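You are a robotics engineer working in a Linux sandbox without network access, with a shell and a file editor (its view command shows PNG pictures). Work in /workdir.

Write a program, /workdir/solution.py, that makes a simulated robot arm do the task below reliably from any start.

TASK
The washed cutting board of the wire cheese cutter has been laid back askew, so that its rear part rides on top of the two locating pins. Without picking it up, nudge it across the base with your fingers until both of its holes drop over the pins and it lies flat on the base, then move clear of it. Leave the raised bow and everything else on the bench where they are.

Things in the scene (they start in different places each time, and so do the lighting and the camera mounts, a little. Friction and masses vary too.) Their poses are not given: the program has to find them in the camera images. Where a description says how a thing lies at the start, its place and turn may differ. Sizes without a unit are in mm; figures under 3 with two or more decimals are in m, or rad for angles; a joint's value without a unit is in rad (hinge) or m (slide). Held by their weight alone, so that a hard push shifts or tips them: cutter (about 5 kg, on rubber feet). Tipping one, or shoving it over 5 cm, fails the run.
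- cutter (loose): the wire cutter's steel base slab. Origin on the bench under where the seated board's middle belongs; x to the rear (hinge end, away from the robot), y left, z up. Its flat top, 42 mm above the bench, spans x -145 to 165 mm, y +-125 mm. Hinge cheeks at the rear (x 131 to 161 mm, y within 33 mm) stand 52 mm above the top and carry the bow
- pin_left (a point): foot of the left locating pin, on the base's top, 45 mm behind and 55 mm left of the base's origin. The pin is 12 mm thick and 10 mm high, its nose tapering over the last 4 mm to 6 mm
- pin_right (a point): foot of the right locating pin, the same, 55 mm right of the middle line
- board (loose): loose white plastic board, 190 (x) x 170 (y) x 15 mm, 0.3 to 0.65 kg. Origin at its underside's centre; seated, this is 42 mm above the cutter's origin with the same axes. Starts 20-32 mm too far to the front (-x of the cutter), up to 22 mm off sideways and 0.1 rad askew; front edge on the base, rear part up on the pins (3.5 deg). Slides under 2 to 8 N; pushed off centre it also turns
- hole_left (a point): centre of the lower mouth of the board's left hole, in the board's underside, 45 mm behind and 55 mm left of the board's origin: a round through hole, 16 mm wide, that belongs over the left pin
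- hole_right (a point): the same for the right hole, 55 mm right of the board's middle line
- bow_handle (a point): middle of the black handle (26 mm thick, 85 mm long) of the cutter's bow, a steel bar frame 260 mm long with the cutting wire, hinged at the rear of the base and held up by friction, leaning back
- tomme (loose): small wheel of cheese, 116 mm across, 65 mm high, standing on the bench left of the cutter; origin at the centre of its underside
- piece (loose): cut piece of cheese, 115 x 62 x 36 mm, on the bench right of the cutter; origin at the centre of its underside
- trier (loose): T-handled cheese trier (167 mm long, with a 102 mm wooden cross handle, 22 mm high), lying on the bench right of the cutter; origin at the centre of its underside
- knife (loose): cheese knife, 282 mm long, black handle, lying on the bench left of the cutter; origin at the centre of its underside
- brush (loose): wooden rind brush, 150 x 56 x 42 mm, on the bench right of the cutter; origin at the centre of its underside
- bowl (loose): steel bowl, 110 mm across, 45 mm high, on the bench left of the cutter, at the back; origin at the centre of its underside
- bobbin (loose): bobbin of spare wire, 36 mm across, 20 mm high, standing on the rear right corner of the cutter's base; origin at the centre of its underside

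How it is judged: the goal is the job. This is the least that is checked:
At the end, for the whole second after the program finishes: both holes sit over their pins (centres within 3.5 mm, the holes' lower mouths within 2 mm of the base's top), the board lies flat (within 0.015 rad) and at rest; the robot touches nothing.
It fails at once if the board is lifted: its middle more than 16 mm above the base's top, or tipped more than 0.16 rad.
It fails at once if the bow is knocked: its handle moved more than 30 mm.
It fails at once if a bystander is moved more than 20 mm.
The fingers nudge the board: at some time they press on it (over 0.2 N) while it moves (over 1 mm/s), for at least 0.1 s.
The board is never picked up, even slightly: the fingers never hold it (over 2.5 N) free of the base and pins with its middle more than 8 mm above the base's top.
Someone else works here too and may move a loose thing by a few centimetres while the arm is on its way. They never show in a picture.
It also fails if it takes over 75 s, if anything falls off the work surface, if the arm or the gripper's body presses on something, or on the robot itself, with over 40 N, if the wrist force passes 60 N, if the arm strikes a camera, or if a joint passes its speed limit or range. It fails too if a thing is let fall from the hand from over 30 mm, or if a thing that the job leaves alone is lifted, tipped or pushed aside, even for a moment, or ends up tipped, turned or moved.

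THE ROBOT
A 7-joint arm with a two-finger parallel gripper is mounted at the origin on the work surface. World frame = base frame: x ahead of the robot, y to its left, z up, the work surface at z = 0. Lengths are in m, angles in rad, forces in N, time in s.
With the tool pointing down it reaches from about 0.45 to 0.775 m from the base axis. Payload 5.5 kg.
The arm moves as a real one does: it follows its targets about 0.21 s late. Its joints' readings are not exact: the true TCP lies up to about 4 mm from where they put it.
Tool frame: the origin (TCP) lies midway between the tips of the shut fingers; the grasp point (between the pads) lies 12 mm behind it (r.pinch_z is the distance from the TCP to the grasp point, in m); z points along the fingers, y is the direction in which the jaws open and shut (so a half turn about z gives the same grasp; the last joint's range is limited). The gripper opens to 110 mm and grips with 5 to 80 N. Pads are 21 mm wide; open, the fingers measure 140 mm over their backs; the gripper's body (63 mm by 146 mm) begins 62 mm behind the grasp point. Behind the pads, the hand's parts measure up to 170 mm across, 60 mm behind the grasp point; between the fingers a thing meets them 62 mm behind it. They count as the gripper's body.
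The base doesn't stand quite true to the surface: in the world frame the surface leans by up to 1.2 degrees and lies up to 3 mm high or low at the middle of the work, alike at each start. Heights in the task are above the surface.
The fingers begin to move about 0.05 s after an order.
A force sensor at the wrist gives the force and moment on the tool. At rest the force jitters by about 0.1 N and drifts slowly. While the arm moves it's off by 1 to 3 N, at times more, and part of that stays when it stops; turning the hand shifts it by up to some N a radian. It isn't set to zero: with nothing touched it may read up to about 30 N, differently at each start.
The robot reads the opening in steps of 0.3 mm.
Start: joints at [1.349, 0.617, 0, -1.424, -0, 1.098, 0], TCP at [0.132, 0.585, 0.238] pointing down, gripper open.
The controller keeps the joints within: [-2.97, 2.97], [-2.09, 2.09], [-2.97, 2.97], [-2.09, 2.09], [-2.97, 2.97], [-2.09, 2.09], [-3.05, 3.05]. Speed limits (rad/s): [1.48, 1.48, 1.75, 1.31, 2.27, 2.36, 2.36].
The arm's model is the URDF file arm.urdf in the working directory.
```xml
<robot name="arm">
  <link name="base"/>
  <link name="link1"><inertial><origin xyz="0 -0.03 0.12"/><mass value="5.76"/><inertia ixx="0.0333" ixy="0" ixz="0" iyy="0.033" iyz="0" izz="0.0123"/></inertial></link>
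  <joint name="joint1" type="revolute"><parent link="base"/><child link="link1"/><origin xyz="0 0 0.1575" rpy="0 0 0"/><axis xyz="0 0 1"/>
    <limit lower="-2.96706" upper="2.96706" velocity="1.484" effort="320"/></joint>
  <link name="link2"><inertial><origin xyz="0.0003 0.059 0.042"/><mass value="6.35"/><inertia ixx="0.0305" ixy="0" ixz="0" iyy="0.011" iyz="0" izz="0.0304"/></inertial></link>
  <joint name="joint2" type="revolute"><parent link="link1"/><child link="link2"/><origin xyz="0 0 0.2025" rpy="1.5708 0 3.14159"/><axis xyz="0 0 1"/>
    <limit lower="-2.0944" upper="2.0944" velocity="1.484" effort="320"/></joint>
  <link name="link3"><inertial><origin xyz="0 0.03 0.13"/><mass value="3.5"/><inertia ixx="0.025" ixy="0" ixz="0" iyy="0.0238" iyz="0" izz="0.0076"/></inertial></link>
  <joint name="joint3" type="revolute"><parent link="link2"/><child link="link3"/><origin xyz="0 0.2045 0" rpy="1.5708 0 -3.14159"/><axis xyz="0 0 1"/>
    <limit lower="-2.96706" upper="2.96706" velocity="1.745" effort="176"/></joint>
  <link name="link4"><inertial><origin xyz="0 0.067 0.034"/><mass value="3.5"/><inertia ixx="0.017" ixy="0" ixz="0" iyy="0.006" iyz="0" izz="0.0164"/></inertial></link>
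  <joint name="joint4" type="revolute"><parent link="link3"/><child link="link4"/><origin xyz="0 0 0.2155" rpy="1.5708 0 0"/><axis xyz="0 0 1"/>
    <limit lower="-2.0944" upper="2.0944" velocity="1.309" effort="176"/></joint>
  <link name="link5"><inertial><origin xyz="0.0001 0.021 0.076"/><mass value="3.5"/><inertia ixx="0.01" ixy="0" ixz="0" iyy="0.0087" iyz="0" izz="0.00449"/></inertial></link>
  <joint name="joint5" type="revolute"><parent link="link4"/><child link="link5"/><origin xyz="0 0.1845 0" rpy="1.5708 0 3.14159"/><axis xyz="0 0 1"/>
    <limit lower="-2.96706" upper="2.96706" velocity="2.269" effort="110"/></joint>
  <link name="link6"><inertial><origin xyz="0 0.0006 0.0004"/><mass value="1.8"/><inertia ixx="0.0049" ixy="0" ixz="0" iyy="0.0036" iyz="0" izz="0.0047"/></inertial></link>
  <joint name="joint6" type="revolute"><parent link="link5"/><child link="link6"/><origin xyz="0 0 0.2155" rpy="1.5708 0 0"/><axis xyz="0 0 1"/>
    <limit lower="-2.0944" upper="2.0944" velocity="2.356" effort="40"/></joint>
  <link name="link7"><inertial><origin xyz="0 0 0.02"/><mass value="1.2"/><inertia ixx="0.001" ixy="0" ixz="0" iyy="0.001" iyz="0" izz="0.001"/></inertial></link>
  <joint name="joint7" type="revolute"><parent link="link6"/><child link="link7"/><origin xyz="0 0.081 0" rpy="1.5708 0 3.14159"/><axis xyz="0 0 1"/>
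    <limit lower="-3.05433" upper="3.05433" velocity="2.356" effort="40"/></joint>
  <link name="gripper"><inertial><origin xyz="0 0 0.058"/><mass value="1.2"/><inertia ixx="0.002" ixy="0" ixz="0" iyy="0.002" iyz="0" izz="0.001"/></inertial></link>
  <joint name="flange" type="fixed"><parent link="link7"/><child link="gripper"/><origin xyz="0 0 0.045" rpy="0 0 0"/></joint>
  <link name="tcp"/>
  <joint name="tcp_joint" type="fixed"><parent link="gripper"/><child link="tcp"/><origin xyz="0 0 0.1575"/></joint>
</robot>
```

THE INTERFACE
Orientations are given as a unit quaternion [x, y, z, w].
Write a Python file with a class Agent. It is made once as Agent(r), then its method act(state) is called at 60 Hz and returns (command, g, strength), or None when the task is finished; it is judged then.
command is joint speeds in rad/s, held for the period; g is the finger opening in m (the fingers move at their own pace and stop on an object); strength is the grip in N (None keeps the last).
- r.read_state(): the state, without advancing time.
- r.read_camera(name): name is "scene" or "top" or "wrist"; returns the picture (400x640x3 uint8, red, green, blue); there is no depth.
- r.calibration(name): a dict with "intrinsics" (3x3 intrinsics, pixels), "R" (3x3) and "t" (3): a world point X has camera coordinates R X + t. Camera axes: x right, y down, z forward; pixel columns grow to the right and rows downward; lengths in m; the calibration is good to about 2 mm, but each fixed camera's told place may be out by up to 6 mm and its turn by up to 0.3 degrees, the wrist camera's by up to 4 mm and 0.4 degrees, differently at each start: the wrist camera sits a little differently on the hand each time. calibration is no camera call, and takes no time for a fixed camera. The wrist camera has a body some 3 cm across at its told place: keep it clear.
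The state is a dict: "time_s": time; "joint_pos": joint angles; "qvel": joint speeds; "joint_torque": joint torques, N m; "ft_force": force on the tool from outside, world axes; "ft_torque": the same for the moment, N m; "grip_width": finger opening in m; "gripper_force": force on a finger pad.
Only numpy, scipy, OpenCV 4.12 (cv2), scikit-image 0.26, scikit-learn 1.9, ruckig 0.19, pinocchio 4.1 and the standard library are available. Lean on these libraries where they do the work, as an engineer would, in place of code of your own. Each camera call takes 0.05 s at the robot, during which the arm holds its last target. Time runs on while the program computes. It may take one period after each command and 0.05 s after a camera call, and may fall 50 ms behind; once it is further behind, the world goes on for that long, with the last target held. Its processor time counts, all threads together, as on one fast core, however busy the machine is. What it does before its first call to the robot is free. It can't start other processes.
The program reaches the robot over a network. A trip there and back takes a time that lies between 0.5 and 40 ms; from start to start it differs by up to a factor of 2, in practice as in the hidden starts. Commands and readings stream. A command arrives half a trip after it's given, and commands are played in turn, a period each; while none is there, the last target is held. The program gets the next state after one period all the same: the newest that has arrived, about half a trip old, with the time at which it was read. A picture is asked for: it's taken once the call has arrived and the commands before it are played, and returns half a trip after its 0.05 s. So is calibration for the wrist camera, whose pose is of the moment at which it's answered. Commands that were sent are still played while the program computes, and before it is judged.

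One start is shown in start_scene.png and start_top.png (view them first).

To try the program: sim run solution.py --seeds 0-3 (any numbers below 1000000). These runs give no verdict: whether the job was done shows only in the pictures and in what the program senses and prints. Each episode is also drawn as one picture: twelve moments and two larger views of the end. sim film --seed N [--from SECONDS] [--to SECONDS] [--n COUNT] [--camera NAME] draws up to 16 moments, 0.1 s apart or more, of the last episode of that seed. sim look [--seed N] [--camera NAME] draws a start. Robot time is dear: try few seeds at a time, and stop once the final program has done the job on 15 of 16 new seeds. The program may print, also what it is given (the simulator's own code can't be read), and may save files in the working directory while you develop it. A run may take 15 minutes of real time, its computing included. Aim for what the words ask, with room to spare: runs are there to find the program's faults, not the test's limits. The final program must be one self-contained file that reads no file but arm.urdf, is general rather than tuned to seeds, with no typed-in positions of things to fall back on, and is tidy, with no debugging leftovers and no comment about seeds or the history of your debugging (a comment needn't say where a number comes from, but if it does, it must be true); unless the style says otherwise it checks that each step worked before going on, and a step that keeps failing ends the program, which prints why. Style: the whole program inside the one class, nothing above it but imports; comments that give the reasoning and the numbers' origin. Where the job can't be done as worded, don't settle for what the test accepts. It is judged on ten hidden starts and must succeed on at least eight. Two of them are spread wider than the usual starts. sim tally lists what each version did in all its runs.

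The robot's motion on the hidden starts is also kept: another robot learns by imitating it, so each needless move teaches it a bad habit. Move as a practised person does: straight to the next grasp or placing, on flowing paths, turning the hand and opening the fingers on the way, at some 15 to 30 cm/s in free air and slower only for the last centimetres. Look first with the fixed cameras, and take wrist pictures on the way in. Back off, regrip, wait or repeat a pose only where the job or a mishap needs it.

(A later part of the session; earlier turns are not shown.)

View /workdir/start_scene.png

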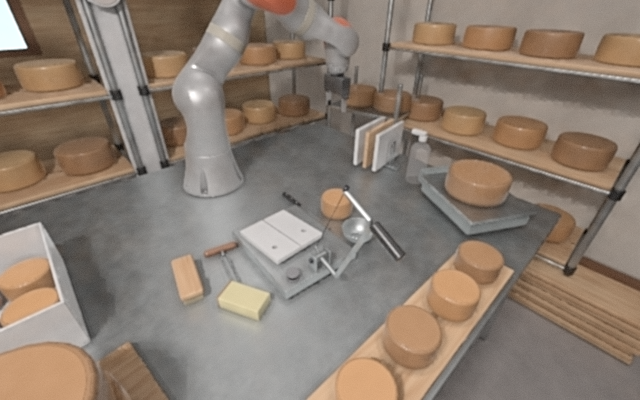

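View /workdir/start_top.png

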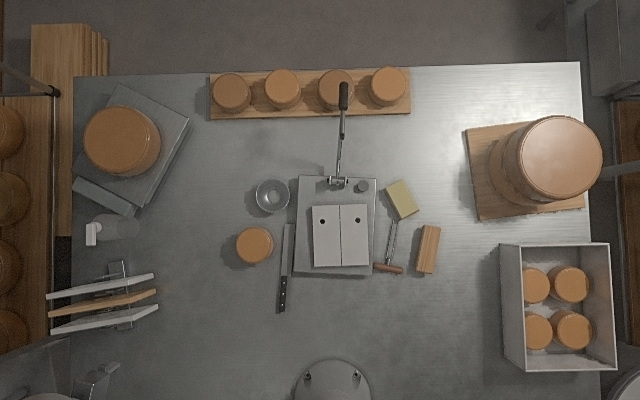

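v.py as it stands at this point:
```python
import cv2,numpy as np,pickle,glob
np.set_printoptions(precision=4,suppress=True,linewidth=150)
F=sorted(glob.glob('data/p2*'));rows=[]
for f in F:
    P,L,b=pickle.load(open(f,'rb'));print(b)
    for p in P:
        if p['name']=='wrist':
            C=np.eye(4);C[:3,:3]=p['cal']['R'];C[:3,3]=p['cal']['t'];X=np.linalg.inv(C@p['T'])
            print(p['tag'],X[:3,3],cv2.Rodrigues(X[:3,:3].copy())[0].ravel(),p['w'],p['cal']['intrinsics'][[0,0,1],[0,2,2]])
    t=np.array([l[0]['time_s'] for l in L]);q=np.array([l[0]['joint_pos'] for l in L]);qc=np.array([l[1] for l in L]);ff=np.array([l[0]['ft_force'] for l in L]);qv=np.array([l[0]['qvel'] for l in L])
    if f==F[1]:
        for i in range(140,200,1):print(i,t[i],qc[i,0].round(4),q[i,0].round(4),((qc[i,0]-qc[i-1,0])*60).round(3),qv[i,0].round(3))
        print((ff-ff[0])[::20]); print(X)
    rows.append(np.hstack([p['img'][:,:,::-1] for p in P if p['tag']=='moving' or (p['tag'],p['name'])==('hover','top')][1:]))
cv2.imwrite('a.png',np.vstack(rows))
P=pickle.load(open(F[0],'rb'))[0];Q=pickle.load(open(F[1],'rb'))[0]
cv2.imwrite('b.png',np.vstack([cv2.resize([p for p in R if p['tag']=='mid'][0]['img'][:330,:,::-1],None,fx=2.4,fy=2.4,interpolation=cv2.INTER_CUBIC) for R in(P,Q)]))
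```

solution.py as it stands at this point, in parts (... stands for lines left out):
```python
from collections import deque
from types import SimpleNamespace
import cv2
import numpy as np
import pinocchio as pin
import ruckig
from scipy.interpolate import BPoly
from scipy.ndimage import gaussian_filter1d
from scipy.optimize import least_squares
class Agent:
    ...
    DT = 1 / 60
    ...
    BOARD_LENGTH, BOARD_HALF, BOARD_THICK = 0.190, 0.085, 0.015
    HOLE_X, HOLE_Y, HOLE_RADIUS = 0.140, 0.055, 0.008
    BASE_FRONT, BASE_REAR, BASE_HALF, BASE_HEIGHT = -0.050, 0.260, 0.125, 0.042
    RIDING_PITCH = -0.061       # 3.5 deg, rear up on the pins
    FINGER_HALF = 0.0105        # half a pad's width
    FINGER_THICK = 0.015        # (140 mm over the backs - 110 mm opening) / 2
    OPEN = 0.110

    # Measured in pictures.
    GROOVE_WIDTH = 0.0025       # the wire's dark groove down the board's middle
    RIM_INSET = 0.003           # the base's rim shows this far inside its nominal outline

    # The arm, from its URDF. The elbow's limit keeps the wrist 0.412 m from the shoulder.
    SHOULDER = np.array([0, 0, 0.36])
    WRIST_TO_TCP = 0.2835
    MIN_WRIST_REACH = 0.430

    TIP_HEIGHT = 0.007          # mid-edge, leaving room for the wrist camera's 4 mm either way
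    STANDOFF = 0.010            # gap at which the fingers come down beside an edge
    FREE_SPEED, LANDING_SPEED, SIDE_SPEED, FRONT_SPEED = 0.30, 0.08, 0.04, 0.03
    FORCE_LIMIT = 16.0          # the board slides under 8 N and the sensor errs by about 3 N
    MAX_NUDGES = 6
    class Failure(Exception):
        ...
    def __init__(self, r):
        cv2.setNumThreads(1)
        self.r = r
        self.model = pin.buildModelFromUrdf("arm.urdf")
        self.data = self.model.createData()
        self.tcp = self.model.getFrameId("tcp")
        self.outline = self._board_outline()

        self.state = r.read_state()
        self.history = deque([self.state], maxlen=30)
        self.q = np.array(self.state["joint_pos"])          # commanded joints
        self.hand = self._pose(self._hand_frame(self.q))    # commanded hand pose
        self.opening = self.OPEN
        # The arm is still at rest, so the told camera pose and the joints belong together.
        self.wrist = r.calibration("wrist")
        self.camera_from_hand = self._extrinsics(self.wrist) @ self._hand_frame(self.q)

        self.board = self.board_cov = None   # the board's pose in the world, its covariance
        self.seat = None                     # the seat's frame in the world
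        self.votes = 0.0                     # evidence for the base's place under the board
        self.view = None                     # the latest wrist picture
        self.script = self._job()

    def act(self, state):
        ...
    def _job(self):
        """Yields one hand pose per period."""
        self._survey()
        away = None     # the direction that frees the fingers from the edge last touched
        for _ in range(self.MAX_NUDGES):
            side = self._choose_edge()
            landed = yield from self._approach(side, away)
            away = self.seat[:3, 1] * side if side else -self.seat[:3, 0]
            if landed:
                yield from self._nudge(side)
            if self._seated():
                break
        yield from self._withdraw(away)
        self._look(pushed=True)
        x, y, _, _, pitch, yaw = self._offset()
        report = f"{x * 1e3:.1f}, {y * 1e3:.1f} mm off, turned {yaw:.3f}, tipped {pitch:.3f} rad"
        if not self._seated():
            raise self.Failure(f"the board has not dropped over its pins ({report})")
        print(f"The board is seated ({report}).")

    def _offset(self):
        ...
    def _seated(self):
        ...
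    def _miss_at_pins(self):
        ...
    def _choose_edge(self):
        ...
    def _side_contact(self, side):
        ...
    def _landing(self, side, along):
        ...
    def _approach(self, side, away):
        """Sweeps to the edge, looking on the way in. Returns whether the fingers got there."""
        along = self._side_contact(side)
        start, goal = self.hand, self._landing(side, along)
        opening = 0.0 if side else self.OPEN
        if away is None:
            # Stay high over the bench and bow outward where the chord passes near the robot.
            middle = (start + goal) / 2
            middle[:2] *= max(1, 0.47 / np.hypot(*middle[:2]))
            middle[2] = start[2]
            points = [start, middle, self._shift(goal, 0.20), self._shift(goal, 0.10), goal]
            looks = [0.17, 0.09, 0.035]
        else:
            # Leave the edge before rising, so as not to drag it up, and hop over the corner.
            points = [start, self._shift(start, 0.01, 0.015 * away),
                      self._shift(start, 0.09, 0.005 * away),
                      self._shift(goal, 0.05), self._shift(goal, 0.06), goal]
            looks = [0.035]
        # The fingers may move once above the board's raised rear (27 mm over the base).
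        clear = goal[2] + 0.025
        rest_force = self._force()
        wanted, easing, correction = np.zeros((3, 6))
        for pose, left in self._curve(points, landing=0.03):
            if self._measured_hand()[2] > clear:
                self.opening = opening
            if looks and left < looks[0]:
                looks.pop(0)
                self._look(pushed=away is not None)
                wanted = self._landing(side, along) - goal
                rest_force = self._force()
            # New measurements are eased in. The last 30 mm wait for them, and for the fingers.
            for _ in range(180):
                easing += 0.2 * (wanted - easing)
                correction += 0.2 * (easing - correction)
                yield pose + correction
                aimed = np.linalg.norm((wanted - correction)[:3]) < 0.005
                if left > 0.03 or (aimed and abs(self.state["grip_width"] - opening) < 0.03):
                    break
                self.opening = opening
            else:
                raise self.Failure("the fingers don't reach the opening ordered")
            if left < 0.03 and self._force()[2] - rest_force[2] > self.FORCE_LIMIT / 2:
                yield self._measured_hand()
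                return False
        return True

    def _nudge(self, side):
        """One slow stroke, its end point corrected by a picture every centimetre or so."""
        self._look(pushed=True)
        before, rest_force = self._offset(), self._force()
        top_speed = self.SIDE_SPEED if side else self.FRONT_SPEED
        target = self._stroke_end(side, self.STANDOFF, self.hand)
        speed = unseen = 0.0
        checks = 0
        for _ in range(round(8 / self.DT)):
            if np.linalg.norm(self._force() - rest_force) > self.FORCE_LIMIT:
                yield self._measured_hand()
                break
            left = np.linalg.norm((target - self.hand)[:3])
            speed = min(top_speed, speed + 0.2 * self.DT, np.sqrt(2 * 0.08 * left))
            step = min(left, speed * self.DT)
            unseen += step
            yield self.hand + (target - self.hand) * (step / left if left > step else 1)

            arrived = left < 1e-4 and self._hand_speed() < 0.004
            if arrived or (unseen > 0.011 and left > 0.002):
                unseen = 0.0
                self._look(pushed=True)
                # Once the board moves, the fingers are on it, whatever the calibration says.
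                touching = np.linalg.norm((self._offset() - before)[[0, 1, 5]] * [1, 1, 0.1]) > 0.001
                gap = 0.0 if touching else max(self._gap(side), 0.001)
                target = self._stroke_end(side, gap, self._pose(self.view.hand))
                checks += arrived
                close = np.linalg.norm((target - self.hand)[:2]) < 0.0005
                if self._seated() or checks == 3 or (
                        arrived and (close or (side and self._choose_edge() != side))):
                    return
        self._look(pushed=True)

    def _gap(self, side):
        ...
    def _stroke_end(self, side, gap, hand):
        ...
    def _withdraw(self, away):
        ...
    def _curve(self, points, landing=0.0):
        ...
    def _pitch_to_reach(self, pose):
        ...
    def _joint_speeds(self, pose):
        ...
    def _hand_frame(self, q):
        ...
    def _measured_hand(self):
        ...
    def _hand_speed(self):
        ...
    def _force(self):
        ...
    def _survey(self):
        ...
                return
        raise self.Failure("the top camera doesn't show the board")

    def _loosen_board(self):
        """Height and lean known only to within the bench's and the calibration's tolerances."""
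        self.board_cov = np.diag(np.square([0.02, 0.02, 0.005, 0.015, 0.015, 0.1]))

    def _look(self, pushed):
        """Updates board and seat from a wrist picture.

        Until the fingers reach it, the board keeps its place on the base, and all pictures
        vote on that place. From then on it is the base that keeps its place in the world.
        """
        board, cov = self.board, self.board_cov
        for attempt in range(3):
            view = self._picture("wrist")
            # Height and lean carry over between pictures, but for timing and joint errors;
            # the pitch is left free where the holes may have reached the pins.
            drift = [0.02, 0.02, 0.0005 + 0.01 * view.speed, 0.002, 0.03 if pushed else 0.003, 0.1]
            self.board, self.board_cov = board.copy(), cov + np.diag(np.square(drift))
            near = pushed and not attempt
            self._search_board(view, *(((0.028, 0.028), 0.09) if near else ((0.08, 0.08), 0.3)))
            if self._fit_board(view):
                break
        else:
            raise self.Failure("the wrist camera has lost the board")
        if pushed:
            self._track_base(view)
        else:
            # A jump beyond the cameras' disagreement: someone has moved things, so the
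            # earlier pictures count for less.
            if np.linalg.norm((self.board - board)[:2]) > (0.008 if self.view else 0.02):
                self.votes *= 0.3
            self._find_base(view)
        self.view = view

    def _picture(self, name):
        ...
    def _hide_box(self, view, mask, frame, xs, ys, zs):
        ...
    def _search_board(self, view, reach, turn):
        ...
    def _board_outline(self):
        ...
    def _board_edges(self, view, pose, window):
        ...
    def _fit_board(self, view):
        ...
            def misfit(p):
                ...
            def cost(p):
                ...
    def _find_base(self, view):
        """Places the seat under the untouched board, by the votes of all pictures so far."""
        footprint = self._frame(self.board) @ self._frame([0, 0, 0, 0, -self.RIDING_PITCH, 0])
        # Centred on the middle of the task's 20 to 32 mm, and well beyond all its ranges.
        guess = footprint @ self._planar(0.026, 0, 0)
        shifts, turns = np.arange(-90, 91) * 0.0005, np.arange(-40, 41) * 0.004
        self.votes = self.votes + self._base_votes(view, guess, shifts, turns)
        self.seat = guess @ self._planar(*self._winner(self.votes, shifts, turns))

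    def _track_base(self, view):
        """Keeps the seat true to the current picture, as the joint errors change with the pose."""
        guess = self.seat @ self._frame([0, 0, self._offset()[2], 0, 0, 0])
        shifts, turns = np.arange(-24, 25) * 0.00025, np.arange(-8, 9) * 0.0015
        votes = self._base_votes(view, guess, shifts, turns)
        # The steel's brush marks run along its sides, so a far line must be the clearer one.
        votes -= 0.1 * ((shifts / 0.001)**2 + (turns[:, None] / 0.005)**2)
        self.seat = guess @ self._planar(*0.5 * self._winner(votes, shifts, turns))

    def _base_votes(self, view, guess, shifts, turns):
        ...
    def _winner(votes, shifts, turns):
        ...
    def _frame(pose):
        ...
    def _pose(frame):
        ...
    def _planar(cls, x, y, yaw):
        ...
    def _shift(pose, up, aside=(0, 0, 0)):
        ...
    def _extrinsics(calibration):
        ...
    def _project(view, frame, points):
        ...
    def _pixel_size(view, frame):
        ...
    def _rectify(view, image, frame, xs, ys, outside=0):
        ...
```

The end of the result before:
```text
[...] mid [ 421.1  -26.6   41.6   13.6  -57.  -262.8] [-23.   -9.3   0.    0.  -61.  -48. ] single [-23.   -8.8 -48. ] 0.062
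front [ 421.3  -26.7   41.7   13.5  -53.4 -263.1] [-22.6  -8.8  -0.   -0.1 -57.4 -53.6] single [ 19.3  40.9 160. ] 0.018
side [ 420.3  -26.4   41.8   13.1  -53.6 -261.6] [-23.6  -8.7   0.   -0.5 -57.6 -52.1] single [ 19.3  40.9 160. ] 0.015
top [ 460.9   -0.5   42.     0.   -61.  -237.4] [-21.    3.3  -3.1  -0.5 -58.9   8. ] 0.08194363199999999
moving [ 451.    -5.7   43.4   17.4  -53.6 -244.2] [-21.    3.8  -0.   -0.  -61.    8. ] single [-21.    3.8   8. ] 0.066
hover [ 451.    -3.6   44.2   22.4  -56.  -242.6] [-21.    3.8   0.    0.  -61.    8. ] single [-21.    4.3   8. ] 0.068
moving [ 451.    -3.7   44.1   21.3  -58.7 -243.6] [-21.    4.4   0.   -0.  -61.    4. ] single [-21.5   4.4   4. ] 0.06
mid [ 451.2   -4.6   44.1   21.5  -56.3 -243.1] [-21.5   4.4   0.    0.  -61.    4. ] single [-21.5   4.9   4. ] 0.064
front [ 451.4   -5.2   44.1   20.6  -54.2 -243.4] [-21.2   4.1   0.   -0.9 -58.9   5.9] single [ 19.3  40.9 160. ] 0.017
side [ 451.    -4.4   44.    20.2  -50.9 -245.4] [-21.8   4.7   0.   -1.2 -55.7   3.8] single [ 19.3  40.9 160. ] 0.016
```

```bash
cd /workdir; python3 - <<'E'
s=open('solution.py').read()
def rep(a,b,n=1):
    global s
    assert s.count(a)>=1,a
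    s=s.replace(a,b)
rep("RIM_INSET = 0.003  ","RIM_INSET = 0.0028 ")
rep("self._look(pushed=True)","self._look()")
rep("self._look(pushed=away is not None)","self._look()")
rep("def _look(self, pushed):","def _look(self):")
rep("""        self.script = self._job()""","""        self.pushed_edge = None              # the edge last pushed, None before the first nudge
        self.script = self._job()""")
rep("""        self._look()
        before, rest_force""","""        self.pushed_edge = side
        self._look()
        before, rest_force""")
rep("""        board, cov = self.board, self.board_cov
""","""        board, cov = self.board, self.board_cov
        pushed = self.pushed_edge is not None
        may_drop = self.pushed_edge == 0 or (pushed and self._offset()[0] > -0.012)
""")
rep("0.03 if pushed else 0.003","0.03 if may_drop else 0.002")
rep("""        shifts, turns = np.arange(-24""","""        self.seat = guess
        if abs(np.linalg.inv(view.extrinsics @ guess)[1, 3]) > self.BASE_HALF / 2:
            return      # from beside the board too little of the base's rim is in view
        shifts, turns = np.arange(-24""")
open('solution.py','w').write(s)
E
cat > tail.py <<'E'


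import pickle, time, os
_A = Agent
class Agent(_A):
    def __init__(s, r):
        s.L=[]; s.V=[]; super().__init__(r)
    def _picture(s,n):
        v=super()._picture(n); s.cur=v; s.t0=time.process_time(); return v
    def note(s,tag):
        v=s.cur; f=lambda a:' '.join('%6.1f'%(x*1e3) for x in a)
        ok=s.seat is not None
        h=s._pose(np.linalg.inv(s.seat)@v.hand) if hasattr(v,'hand') else np.zeros(6)
        line='%5.2f %-4s e=%-4s B %s | off %s | hand %s | %dms'%(s.state['time_s'],tag,s.pushed_edge,f(s.board),f(s._offset()[[0,1,5,4]]) if ok else '',f(h[[0,1,2,4,5]]),(time.process_time()-s.t0)*1e3)
        s.V.append(dict(img=v.colour.astype(np.uint8),mask=v.mask,K=v.K,E=v.extrinsics,hand=getattr(v,'hand',None),speed=getattr(v,'speed',0),board=s.board.copy(),seat=s.seat,edge=s.pushed_edge,t=s.state['time_s'],line=line,tag=tag))
    def _survey(s,*a):
        try: return super()._survey(*a)
        finally: s.note('top')
    def _look(s,*a,**k):
        try: return super()._look(*a,**k)
        finally: s.note('look')
    def _job(s):
        try: yield from super()._job()
        except s.Failure as e: print('Stopped:',e)
        print('job time',s.state['time_s'])
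        if INSPECT:
            g=s._pose(s.seat@s._frame([.11,0,.075,0,0,0]))
            for p,_ in s._curve([s.hand,g]): yield p
            for _ in range(30): yield g
            s._picture('wrist'); s.note('insp')
    def act(s,st):
        try: o=super().act(st)
        except Exception:
            import traceback; print(traceback.format_exc()); o=None
        s.L.append((st,s.hand.copy(),s._measured_hand()))
        if o is None:
            n='data/r_%d.pkl'%(time.time()*1000); pickle.dump((s.V,s.L),open(n,'wb')); print('DUMP',n)
        return o
E
cat > go.sh <<'E'
#!/bin/bash
(cat solution.py tail.py; echo "INSPECT=${2:-1}") > dev.py
sim run dev.py --seeds $1 > out.txt; grep -v DUMP out.txt
awk '/^seed [0-9]+:/{s=$2; sub(":","",s)} /DUMP/{system("mv "$2" data/s"s".pkl")}' out.txt
E
cat > show.py <<'E'
import sys,pickle,numpy as np,cv2
from types import SimpleNamespace as N
from solution import Agent as A
rows=[];quiet='-q' in sys.argv
for s in [a for a in sys.argv[1:] if a!='-q']:
    V,L=pickle.load(open('data/s%s.pkl'%s,'rb'));print('seed',s)
    t=np.array([l[0]['time_s'] for l in L]);F=np.array([l[0]['ft_force'] for l in L]);F-=F[0]
    if not quiet:
        for v in V:print(v['line'],F[np.argmin(abs(t-v['t']))].round(1))
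    row=[]
    for v in (V[-1:] if quiet else [V[3],V[-3],V[-1]]):
        im=v['img'][:,:,::-1].copy();w=N(K=v['K'],extrinsics=v['E'])
        for fr,(x0,x1,h,z),c in((v['seat'],(-.0472,.2572,.1222,0),(0,0,255)),(A._frame(v['board']),(0,.19,.085,.015),(0,160,0))):
            C=np.array([(x0,h,z),(x1,h,z),(x1,-h,z),(x0,-h,z),(x0,h,z)])
            for i in range(4):
                for u in A._project(w,fr,np.linspace(C[i],C[i+1],20)):cv2.circle(im,tuple((u*16).astype(int).tolist()),14,c,-1,cv2.LINE_AA,4)
        cv2.putText(im,'%s t=%.1f'%(s,v['t']),(5,20),0,.7,(0,255,255),2);row.append(im)
    rows.append(np.hstack(row))
if quiet:
    rows+=[rows[0]*0]*(-len(rows)%3);rows=[np.hstack(rows[i:i+3]) for i in range(0,len(rows),3)]
cv2.imwrite('a.png',np.vstack(rows))
E
chmod +x go.sh; ./go.sh 0-2; python3 show.py 0 1 2
```

View /workdir/a.png

```text
seed 0: ran (10.17 s, 0.33 s of it while the program computed)
  peaks (forces smoothed over 0.04 s; joint_speed as a share of its limit): {'wrist_N': 3.89, 'joint_speed': 0.48}
  printed:
    The board is seated (-0.3, 1.3 mm off, turned -0.001, tipped 0.002 rad).
    job time 7.1167
seed 1: ran (13.19 s, 0.32 s of it while the program computed)
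  peaks (forces smoothed over 0.04 s; joint_speed as a share of its limit): {'wrist_N': 21.97, 'joint_speed': 0.4}
  printed:
    The board is seated (3.7, -0.2 mm off, turned 0.004, tipped -0.002 rad).
    job time 10.125
seed 2: ran (7.95 s, 0.32 s of it while the program computed)
  peaks (forces smoothed over 0.04 s; joint_speed as a share of its limit): {'wrist_N': 3.33, 'joint_speed': 0.47}
  printed:
    Stopped: the wrist camera has lost the board
    job time 4.8917
seed 0 drawn, picture: /workdir/pics/film_7_0.png
seed 1 drawn, picture: /workdir/pics/film_7_1.png
seed 2 drawn, picture: /workdir/pics/film_7_2.png
3 run
seed 0
 0.01 top  e=None B  460.9   -0.5   42.0    0.0  -61.0 -237.3 | off  -21.0    2.7   12.0  -59.0 | hand    0.0    0.0    0.0    0.0    0.0 | 89ms [0. 0. 0.]
 2.54 look e=None B  450.1   -7.6   38.8    4.5  -55.8 -240.5 | off  -21.0    2.8    8.0  -61.0 | hand -112.2  122.9  170.8   -3.7  323.9 | 62ms [ 1.8 -2.7  0.1]
 2.97 look e=None B  450.9   -6.6   41.9   18.0  -54.4 -245.2 | off  -21.5    2.3    8.0  -61.0 | hand  -67.9   51.8  130.1   -4.7  133.8 | 58ms [ 2.9 -3.7  1.8]
 3.42 look e=None B  451.1   -4.9   44.0   21.2  -52.5 -242.4 | off  -21.5    4.3    8.0  -61.0 | hand  -45.7    9.4   65.9   -8.2   22.2 | 71ms [ 2.4 -4.7 -0.5]
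 4.17 look e=0    B  451.4   -5.4   44.1   20.4  -52.3 -243.4 | off  -21.3    4.3    7.7  -60.8 | hand  -42.2    4.8   12.5   -8.4    8.8 | 15ms [ 2.5 -3.8 -0.6]
 4.67 look e=0    B  451.5   -5.6   44.0   20.0  -54.8 -243.3 | off  -21.1    4.6    8.6  -63.4 | hand  -36.7    4.4    7.1   -8.5    8.4 | 14ms [ 2.2 -4.   0.2]
 5.09 look e=0    B  455.3   -7.2   44.0   20.4  -55.2 -244.3 | off  -17.0    3.4    9.1  -63.8 | hand  -26.3    2.3    7.0   -8.1    6.9 | 14ms [-0.4 -2.5  2.1]
 5.95 look e=0    B  471.2  -14.3   43.9   20.5    7.3 -253.0 | off    0.2    0.8   -0.9   -1.5 | hand   -8.7   -0.6    6.9   -8.8   -2.1 | 15ms [ 2.5 -3.4  0.1]
 7.12 look e=0    B  471.0  -13.3   44.5   20.6   10.4 -252.2 | off   -0.3    1.3   -0.9    1.6 | hand  -24.3    1.2  109.6   -9.2   -3.0 | 10ms [ 2.  -3.1  1.3]
 8.88 insp e=0    B  471.0  -13.3   44.5   20.6   10.4 -252.2 | off   -0.3    1.3   -0.9    1.6 | hand  110.0   -0.0   75.0    0.0    0.0 | 0ms [ 2.2 -3.2 -0.2]
seed 1
 0.01 top  e=None B  364.6  127.7   42.0    0.0  -61.0  234.8 | off  -27.5   14.5   -0.0  -57.8 | hand    0.0    0.0    0.0    0.0    0.0 | 91ms [0. 0. 0.]
 1.88 look e=None B  362.8  116.4   43.8   11.3  -60.7  227.6 | off  -27.0   13.3    8.0  -61.0 | hand   12.7  241.0  173.4    2.9  312.4 | 64ms [-0.6  0.8  2.6]
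 2.28 look e=None B  363.2  117.4   43.8   13.4  -59.1  226.1 | off  -27.0   13.3    8.0  -61.0 | hand   47.4  170.6  139.5   -0.8  123.2 | 57ms [0.6 0.9 1.2]
 2.76 look e=None B  364.3  117.0   43.2   13.1  -58.8  226.7 | off  -27.0   13.3    8.0  -61.0 | hand   64.1  129.5   70.9   -2.0   18.9 | 57ms [-1.6 -1.4  0.4]
 3.48 look e=1    B  364.7  117.2   43.7   12.9  -59.4  225.4 | off  -26.5   13.4    6.8  -61.6 | hand   67.0  124.3   14.3   -2.0    8.0 | 11ms [-1.9 -0.3 -0.9]
 3.92 look e=1    B  365.1  115.7   43.3   12.1  -60.5  231.8 | off  -26.4   11.9   13.2  -62.7 | hand   67.1  119.4    9.0   -2.2    8.1 | 13ms [-2.4 -0.4 -0.8]
 4.62 look e=1    B  366.0  109.9   43.3   11.2  -61.2  224.4 | off  -26.8    6.1    5.8  -63.4 | hand   67.1  105.7    9.0   -2.2    8.1 | 10ms [-2.3  0.8  0.3]
 5.82 look e=1    B  366.0  112.0   44.8   15.8  -59.8  219.4 | off  -26.8    7.6   -0.8  -62.1 | hand  -25.0   26.5   55.8  187.6    1.9 | 15ms [-2.  -1.3  0.3]
 6.47 look e=0    B  366.3  111.8   45.1   16.3  -59.2  218.5 | off  -26.6    6.8    1.4  -61.5 | hand  -47.2    7.2   15.0  236.3   -0.6 | 17ms [-1.5 -0.3 -0.6]
 6.97 look e=0    B  366.8  111.9   45.1   16.2  -58.1  218.4 | off  -25.7    6.0    1.9  -60.4 | hand  -41.8    5.4    9.2  233.0   -0.3 | 18ms [-1.6 -0.1  0.3]
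 7.40 look e=0    B  373.6  111.9   45.1   16.4  -61.5  216.8 | off  -19.1    4.7   -0.3  -63.8 | hand  -31.0    3.3    9.2  233.1   -1.7 | 14ms [-2.8 -0.2  0. ]
 7.85 look e=0    B  385.0  111.8   45.2   16.7  -65.2  217.0 | off   -8.0    2.4   -2.3  -67.6 | hand  -19.8    1.0    9.2  233.1   -4.0 | 18ms [-2.7  0.  -0.2]
 8.41 look e=0    B  385.7  109.2   45.1   16.4    0.8  211.9 | off   -7.9   -0.4   -8.3   -1.6 | hand  -11.1   -1.3    9.4  232.8   -1.9 | 17ms [-1.8 -0.1  0.4]
 8.97 look e=0    B  397.5  111.8   45.2   16.8    0.6  218.1 | off    4.2   -1.1   -0.6   -1.7 | hand   -6.4   -1.8    9.3  237.3    3.3 | 14ms [-19.1  -7.5   5.5]
10.12 look e=0    B  397.2  112.0   44.9   17.6    0.1  223.7 | off    3.7   -0.2    3.5   -2.1 | hand  -22.0    0.2  112.4  236.1    1.7 | 11ms [-1.1 -0.5  1.5]
11.89 insp e=0    B  397.2  112.0   44.9   17.6    0.1  223.7 | off    3.7   -0.2    3.5   -2.1 | hand  110.0   -0.0   75.0    0.1   -0.0 | 0ms [-2.  -0.2 -0. ]
seed 2
 0.01 top  e=None B  434.0  -23.9   42.0    0.0  -61.0 -250.5 | off  -24.0   -9.8  -48.0  -60.1 | hand    0.0    0.0    0.0    0.0    0.0 | 94ms [0. 0. 0.]
 3.17 look e=None B  421.8  -27.3   41.8   14.7  -63.3 -264.0 | off  -24.0   -9.4  -44.0  -61.0 | hand   41.2    1.8  162.6    6.0  227.9 | 66ms [-0.3  0.   0.3]
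 3.59 look e=None B  422.7  -26.4   41.6   17.4  -60.8 -264.8 | off  -24.0   -9.4  -44.0  -61.0 | hand   81.8  -70.4  131.0    1.3   71.4 | 60ms [1.  0.4 1.8]
 4.05 look e=None B  423.6  -25.3   41.2   17.0  -60.9 -265.9 | off  -24.0   -9.4  -44.0  -61.0 | hand  101.9 -118.8   70.7    0.1  -28.0 | 54ms [-0.1 -0.1 -0.4]
 4.89 look e=-1   B  424.7  -21.4   41.2   17.0  -60.9 -265.9 | off  -23.8   -5.4  -44.0  -61.0 | hand  106.0 -125.0   10.8    0.1  -44.0 | 14ms [-0.9 -0.6 -0.3]
 6.65 insp e=-1   B  424.7  -21.4   41.2   17.0  -60.9 -265.9 | off  -23.8   -5.4  -44.0  -61.0 | hand  110.0   -0.0   75.0    0.6   -0.0 | 0ms [-1.  -0.6 -0. ]
```

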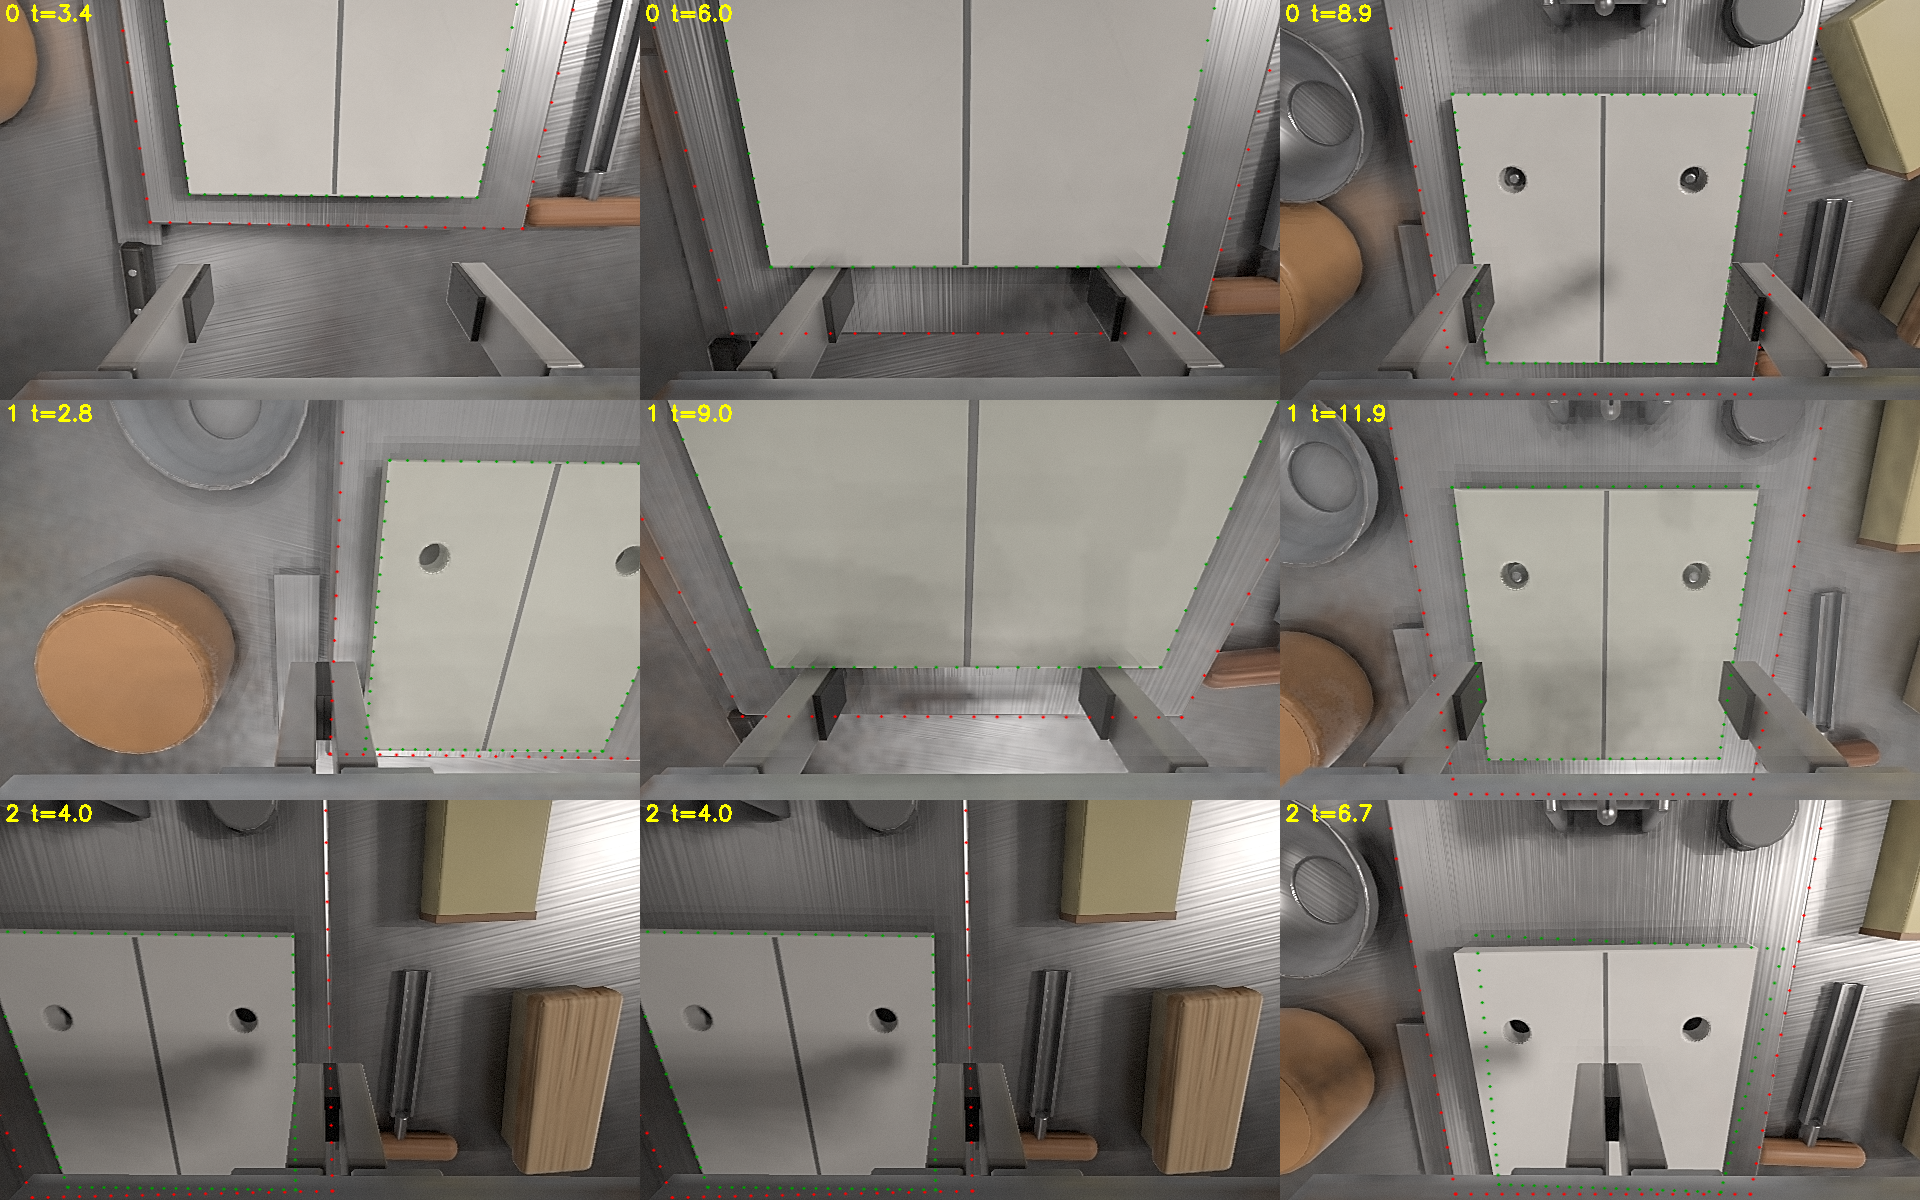

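```bash
cd /workdir; cat > v.py <<'E'
import cv2,numpy as np,pickle
o=[]
for s,i in((1,-4),(2,-2),(1,5),(1,6)):
    v=pickle.load(open('data/s%d.pkl'%s,'rb'))[0][i];im=v['img'][:,:,::-1].copy();im[v['mask']==0,0]//=2;o.append(cv2.resize(im,None,fx=1.4,fy=1.4))
cv2.imwrite('a.png',np.vstack([np.hstack(o[:2]),np.hstack(o[2:])]))
V,L=pickle.load(open('data/s1.pkl','rb'));np.set_printoptions(precision=1,suppress=True,linewidth=170)
for l in L[:560:8]:print(round(l[0]['time_s'],2),l[1]*1e3,l[2][:3]*1e3,l[0]['ft_force']-L[0][0]['ft_force'],round(l[0]['grip_width'],3))
E
python3 v.py
```

View /workdir/a.png

View /workdir/pics/film_7_1.png

```text
0.01 [ 132.   585.3  237.5    0.    -1.6 1349. ] [132.  585.3 237.5] [0. 0. 0.] 0.11
0.31 [ 133.5  583.7  237.5    0.    -1.6 1343.4] [132.  585.3 237.5] [-0.   0.2  0.1] 0.093
0.44 [ 140.4  576.1  237.5    0.1   -1.5 1317.6] [132.7 584.6 237.5] [-0.7  0.5 -0. ] 0.041
0.57 [ 153.3  561.9  237.6    0.3   -1.5 1269.6] [136.7 580.2 237.5] [-0.2  1.6  1. ] 0.003
0.71 [ 172.2  541.2  237.7    0.5   -1.4 1199.3] [145.9 570.1 237.5] [-0.8  1.  -1.2] 0.0
0.84 [ 196.9  514.2  237.9    0.9   -1.2 1107.6] [161.1 553.8 237.7] [-1.6  1.1  0.3] 0.0
0.97 [ 223.8  484.6  237.8    1.2   -1.1 1007.5] [182.2 531.1 237.9] [ 0.2  0.2 -0.3] 0.0
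1.11 [250.7 455.1 237.1   1.6  -1.  907.3] [207.4 503.9 237.9] [-1.8  0.4 -0.5] 0.0
1.24 [277.6 425.5 235.5   1.9  -0.8 807.1] [234.  475.  237.6] [-1.3 -0.3 -0. ] 0.0
1.38 [304.5 396.  232.5   2.3  -0.7 707.1] [260.8 445.6 236.5] [0.2 0.8 1. ] 0.0
1.51 [331.2 366.7 227.3   2.7  -0.5 607.8] [287.6 416.2 234.3] [-1.3  0.1  0.6] 0.0
1.64 [357.5 337.9 218.8   3.   -0.4 509.8] [314.4 386.8 230.3] [-2.6  2.  -0.5] 0.0
1.77 [382.8 310.1 205.1   3.4  -0.3 415.8] [340.9 357.8 223.8] [-2.6  0.2  0.6] 0.0
2.04 [404.9 280.5 184.1   6.7  -0.1 329.3] [382.5 311.  204.3] [-2.  -0.2  0.6] 0.0
2.17 [420.3 258.3 154.2   9.9  -0.1 267.7] [395.1 295.1 193.7] [-0.5  2.6  1.5] 0.0
2.43 [427.4 249.5 124.6  11.8  -0.  240.4] [419.1 260.5 154.4] [-2.2 -2.  -0.2] 0.0
2.57 [429.9 247.1 102.1  13.   -0.  231. ] [424.3 254.  138.2] [-1.6 -0.   0.1] 0.0
2.7 [430.7 246.3  87.9  13.3  -0.  228.4] [429.1 248.3 108. ] [-1.6 -1.4  0.4] 0.0
2.96 [431.5 245.8  76.9  13.2  -0.  227.7] [430.4 246.6  91.6] [-2.9 -0.4  0.6] 0.0
3.09 [431.9 245.6  66.   13.1  -0.  227.5] [431.1 246.2  83.2] [-2.2 -0.1 -0.4] 0.0
3.23 [432.  245.5  56.4  13.1  -0.  227.4] [431.7 245.8  73. ] [-1.2  0.1 -0.5] 0.0
3.36 [432.  245.5  53.4  13.1  -0.  227.4] [431.9 245.6  62.9] [-2.9 -0.1 -0.6] 0.0
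3.56 [432.3 244.4  53.4  13.1  -0.  227.5] [431.9 245.5  55. ] [-2.  -0.1 -0.5] 0.0
3.69 [433.2 240.   53.4  13.1  -0.  227.5] [432.1 245.   53.8] [-2.2  0.1 -0.3] 0.0
3.83 [434.4 234.8  53.5  13.1  -0.  227.5] [432.7 242.4  53.5] [-2.   0.3 -0.4] 0.0
4.03 [435.3 230.8  53.4  13.1  -0.  227.5] [434.1 236.2  53.5] [-2.6  0.  -0.1] 0.0
4.16 [435.8 228.3  53.4  13.1  -0.  227.5] [434.8 233.1  53.5] [-2.2  1.1  0.2] 0.0
4.29 [436.1 227.2  53.4  13.1  -0.  227.5] [435.4 230.1  53.4] [-2.2  0.9  0.2] 0.0
4.42 [436.1 227.2  53.4  13.1  -0.  227.5] [435.9 228.2  53.4] [-2.4  0.4  0.3] 0.0
4.56 [436.1 227.2  53.4  13.1   0.  227.5] [436.  227.4  53.4] [-2.3  0.8  0.2] 0.0
4.76 [435.7 228.8  54.9  13.1   0.  227.5] [436.  227.3  53.4] [-2.3  0.8  0.1] 0.0
4.89 [434.  231.3  64.5  13.1   2.4 227.5] [435.9 227.9  54.1] [-1.8 -0.5 -0.6] 0.0
5.03 [428.  225.5  81.5  13.1  17.  227.4] [434.8 229.9  59.4] [-1.9 -0.  -0.8] 0.0
5.16 [415.  206.9  97.6  13.1  51.7 227. ] [431.2 228.2  71.8] [-1.7  0.3 -0.1] 0.0
5.29 [395.8 178.4 106.8  13.1 103.2 226.5] [422.5 216.9  87.3] [-2.   0.6  0.3] 0.001
5.42 [375.9 148.9 107.6  13.1 156.8 226. ] [407.7 194.9  99.7] [-1.7  0.3 -0.2] 0.043
5.56 [360.4 126.1 102.1  13.1 198.3 225.6] [389.3 167.2 105.4] [ 0.1 -0.5  2. ] 0.097
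5.69 [351.1 112.7  92.2  13.1 223.1 225.4] [371.9 141.6 104.1] [-2.5 -1.2  0.1] 0.109
5.88 [347.6 108.4  82.6  13.1 231.9 223.5] [355.  117.7  94. ] [-2.5 -1.3 -0.8] 0.11
6.02 [346.4 107.5  73.   13.1 234.5 221.2] [350.2 111.3  87.3] [-1.9  0.1  0.6] 0.11
6.15 [346.  107.4  62.6  13.1 235.1 220.4] [347.7 108.7  78.9] [-1.5  0.1  0.5] 0.11
6.28 [346.  107.5  55.3  13.1 235.1 220.2] [346.6 107.8  69.3] [-1.6 -0.2  0.2] 0.11
6.42 [346.1 107.5  54.3  13.1 235.1 220.2] [346.1 107.5  58. ] [-1.7  0.3  0. ] 0.11
6.61 [348.5 107.6  54.3  13.1 235.1 220.1] [346.1 107.5  55.3] [-1.7  0.1 -0.1] 0.11
6.74 [352.5 107.8  54.3  13.1 235.1 219.9] [347.2 107.5  54.6] [-2.  -0.4  0.6] 0.11
6.88 [356.5 107.9  54.3  13.1 235.1 219.8] [350.2 107.7  54.4] [-1.4  0.   0.4] 0.11
7.07 [360.5 107.9  54.4  13.1 235.1 219.5] [355.2 107.9  54.3] [-1.5 -0.3  0.3] 0.11
7.2 [364.5 107.9  54.4  13.1 235.1 219.2] [358.1 107.9  54.3] [-3.4  0.1 -0.1] 0.11
7.33 [368.5 107.8  54.4  13.1 235.1 218.9] [363.8 107.9  54.4] [-3.3 -0.2  0.3] 0.11
7.53 [372.5 107.8  54.4  13.1 235.1 219.2] [366.9 107.8  54.4] [-3.2 -0.2 -0.3] 0.11
7.67 [376.5 107.8  54.4  13.1 235.1 219.4] [370.1 107.8  54.4] [-3.  -0.9 -0.3] 0.11
7.87 [380.1 107.7  54.5  13.1 235.1 220. ] [375.8 107.8  54.4] [-2.7  0.  -0.2] 0.11
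8.0 [382.4 107.6  54.5  13.1 235.1 221.2] [378.5 107.7  54.4] [-2.7  0.1  0.3] 0.11
8.13 [383.1 107.5  54.6  13.1 235.1 221.6] [380.9 107.6  54.5] [-1.4  0.1  0.5] 0.11
8.27 [383.1 107.5  54.6  13.1 235.1 221.6] [382.4 107.5  54.5] [-1.8  0.1  0.3] 0.11
8.46 [383.6 107.7  54.6  13.1 235.1 222. ] [383.  107.5  54.6] [-1.8 -0.   0.4] 0.11
8.59 [386.9 108.6  54.6  13.1 235.1 224.7] [383.3 107.6  54.6] [-2.1  0.   0.3] 0.11
8.72 [389.7 109.5  54.6  13.1 235.1 226.9] [385.1 108.1  54.6] [-3.3 -0.9  0.2] 0.11
8.86 [391.2 109.9  54.6  13.1 235.1 228.1] [387.  108.6  54.5] [-15.   -6.    2.1] 0.11
9.05 [386.6 108.5  54.7  12.8 238.8 225.1] [387.5 108.7  54.4] [-13.7  -5.2   4.2] 0.11
9.18 [381.4 107.4  59.   12.8 238.8 225.1] [386.9 108.6  54.6] [-4.5 -1.6  0.3] 0.11
9.32 [375.7 106.1  73.6  12.8 238.8 225.1] [384.2 108.   56.7] [-1.2  0.2 -0.9] 0.11
9.45 [372.5 105.4  97.7  12.8 238.8 225.1] [379.2 106.9  65.7] [-2.2  0.6 -1.1] 0.11
9.58 [371.6 105.2 125.2  12.8 238.8 225.1] [375.1 105.9  83.8] [-2.2  1.   0.7] 0.11
9.72 [371.9 105.2 147.1  12.8 238.8 225.1] [373.  105.5 108.1] [-1.7 -0.4  0.8] 0.11
9.85 [372.4 105.3 160.1  12.8 238.8 225.1] [372.5 105.4 132. ] [-1.6 -0.4  1.8] 0.11
9.98 [372.6 105.4 164.4  12.8 238.8 225.1] [372.6 105.4 149.9] [-1.5  0.4  1. ] 0.11
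10.18 [372.8 105.4 164.5  12.8 238.4 225.1] [372.7 105.4 161.8] [-1.5  0.2  1.3] 0.11
10.31 [377.3 106.4 162.9  12.8 230.2 224.9] [372.7 105.4 163.8] [-1.5 -0.3  0.5] 0.11
10.44 [389.8 109.3 158.5  12.8 207.1 224.4] [375.  105.9 163.5] [-2.4 -0.2  1.3] 0.11
```

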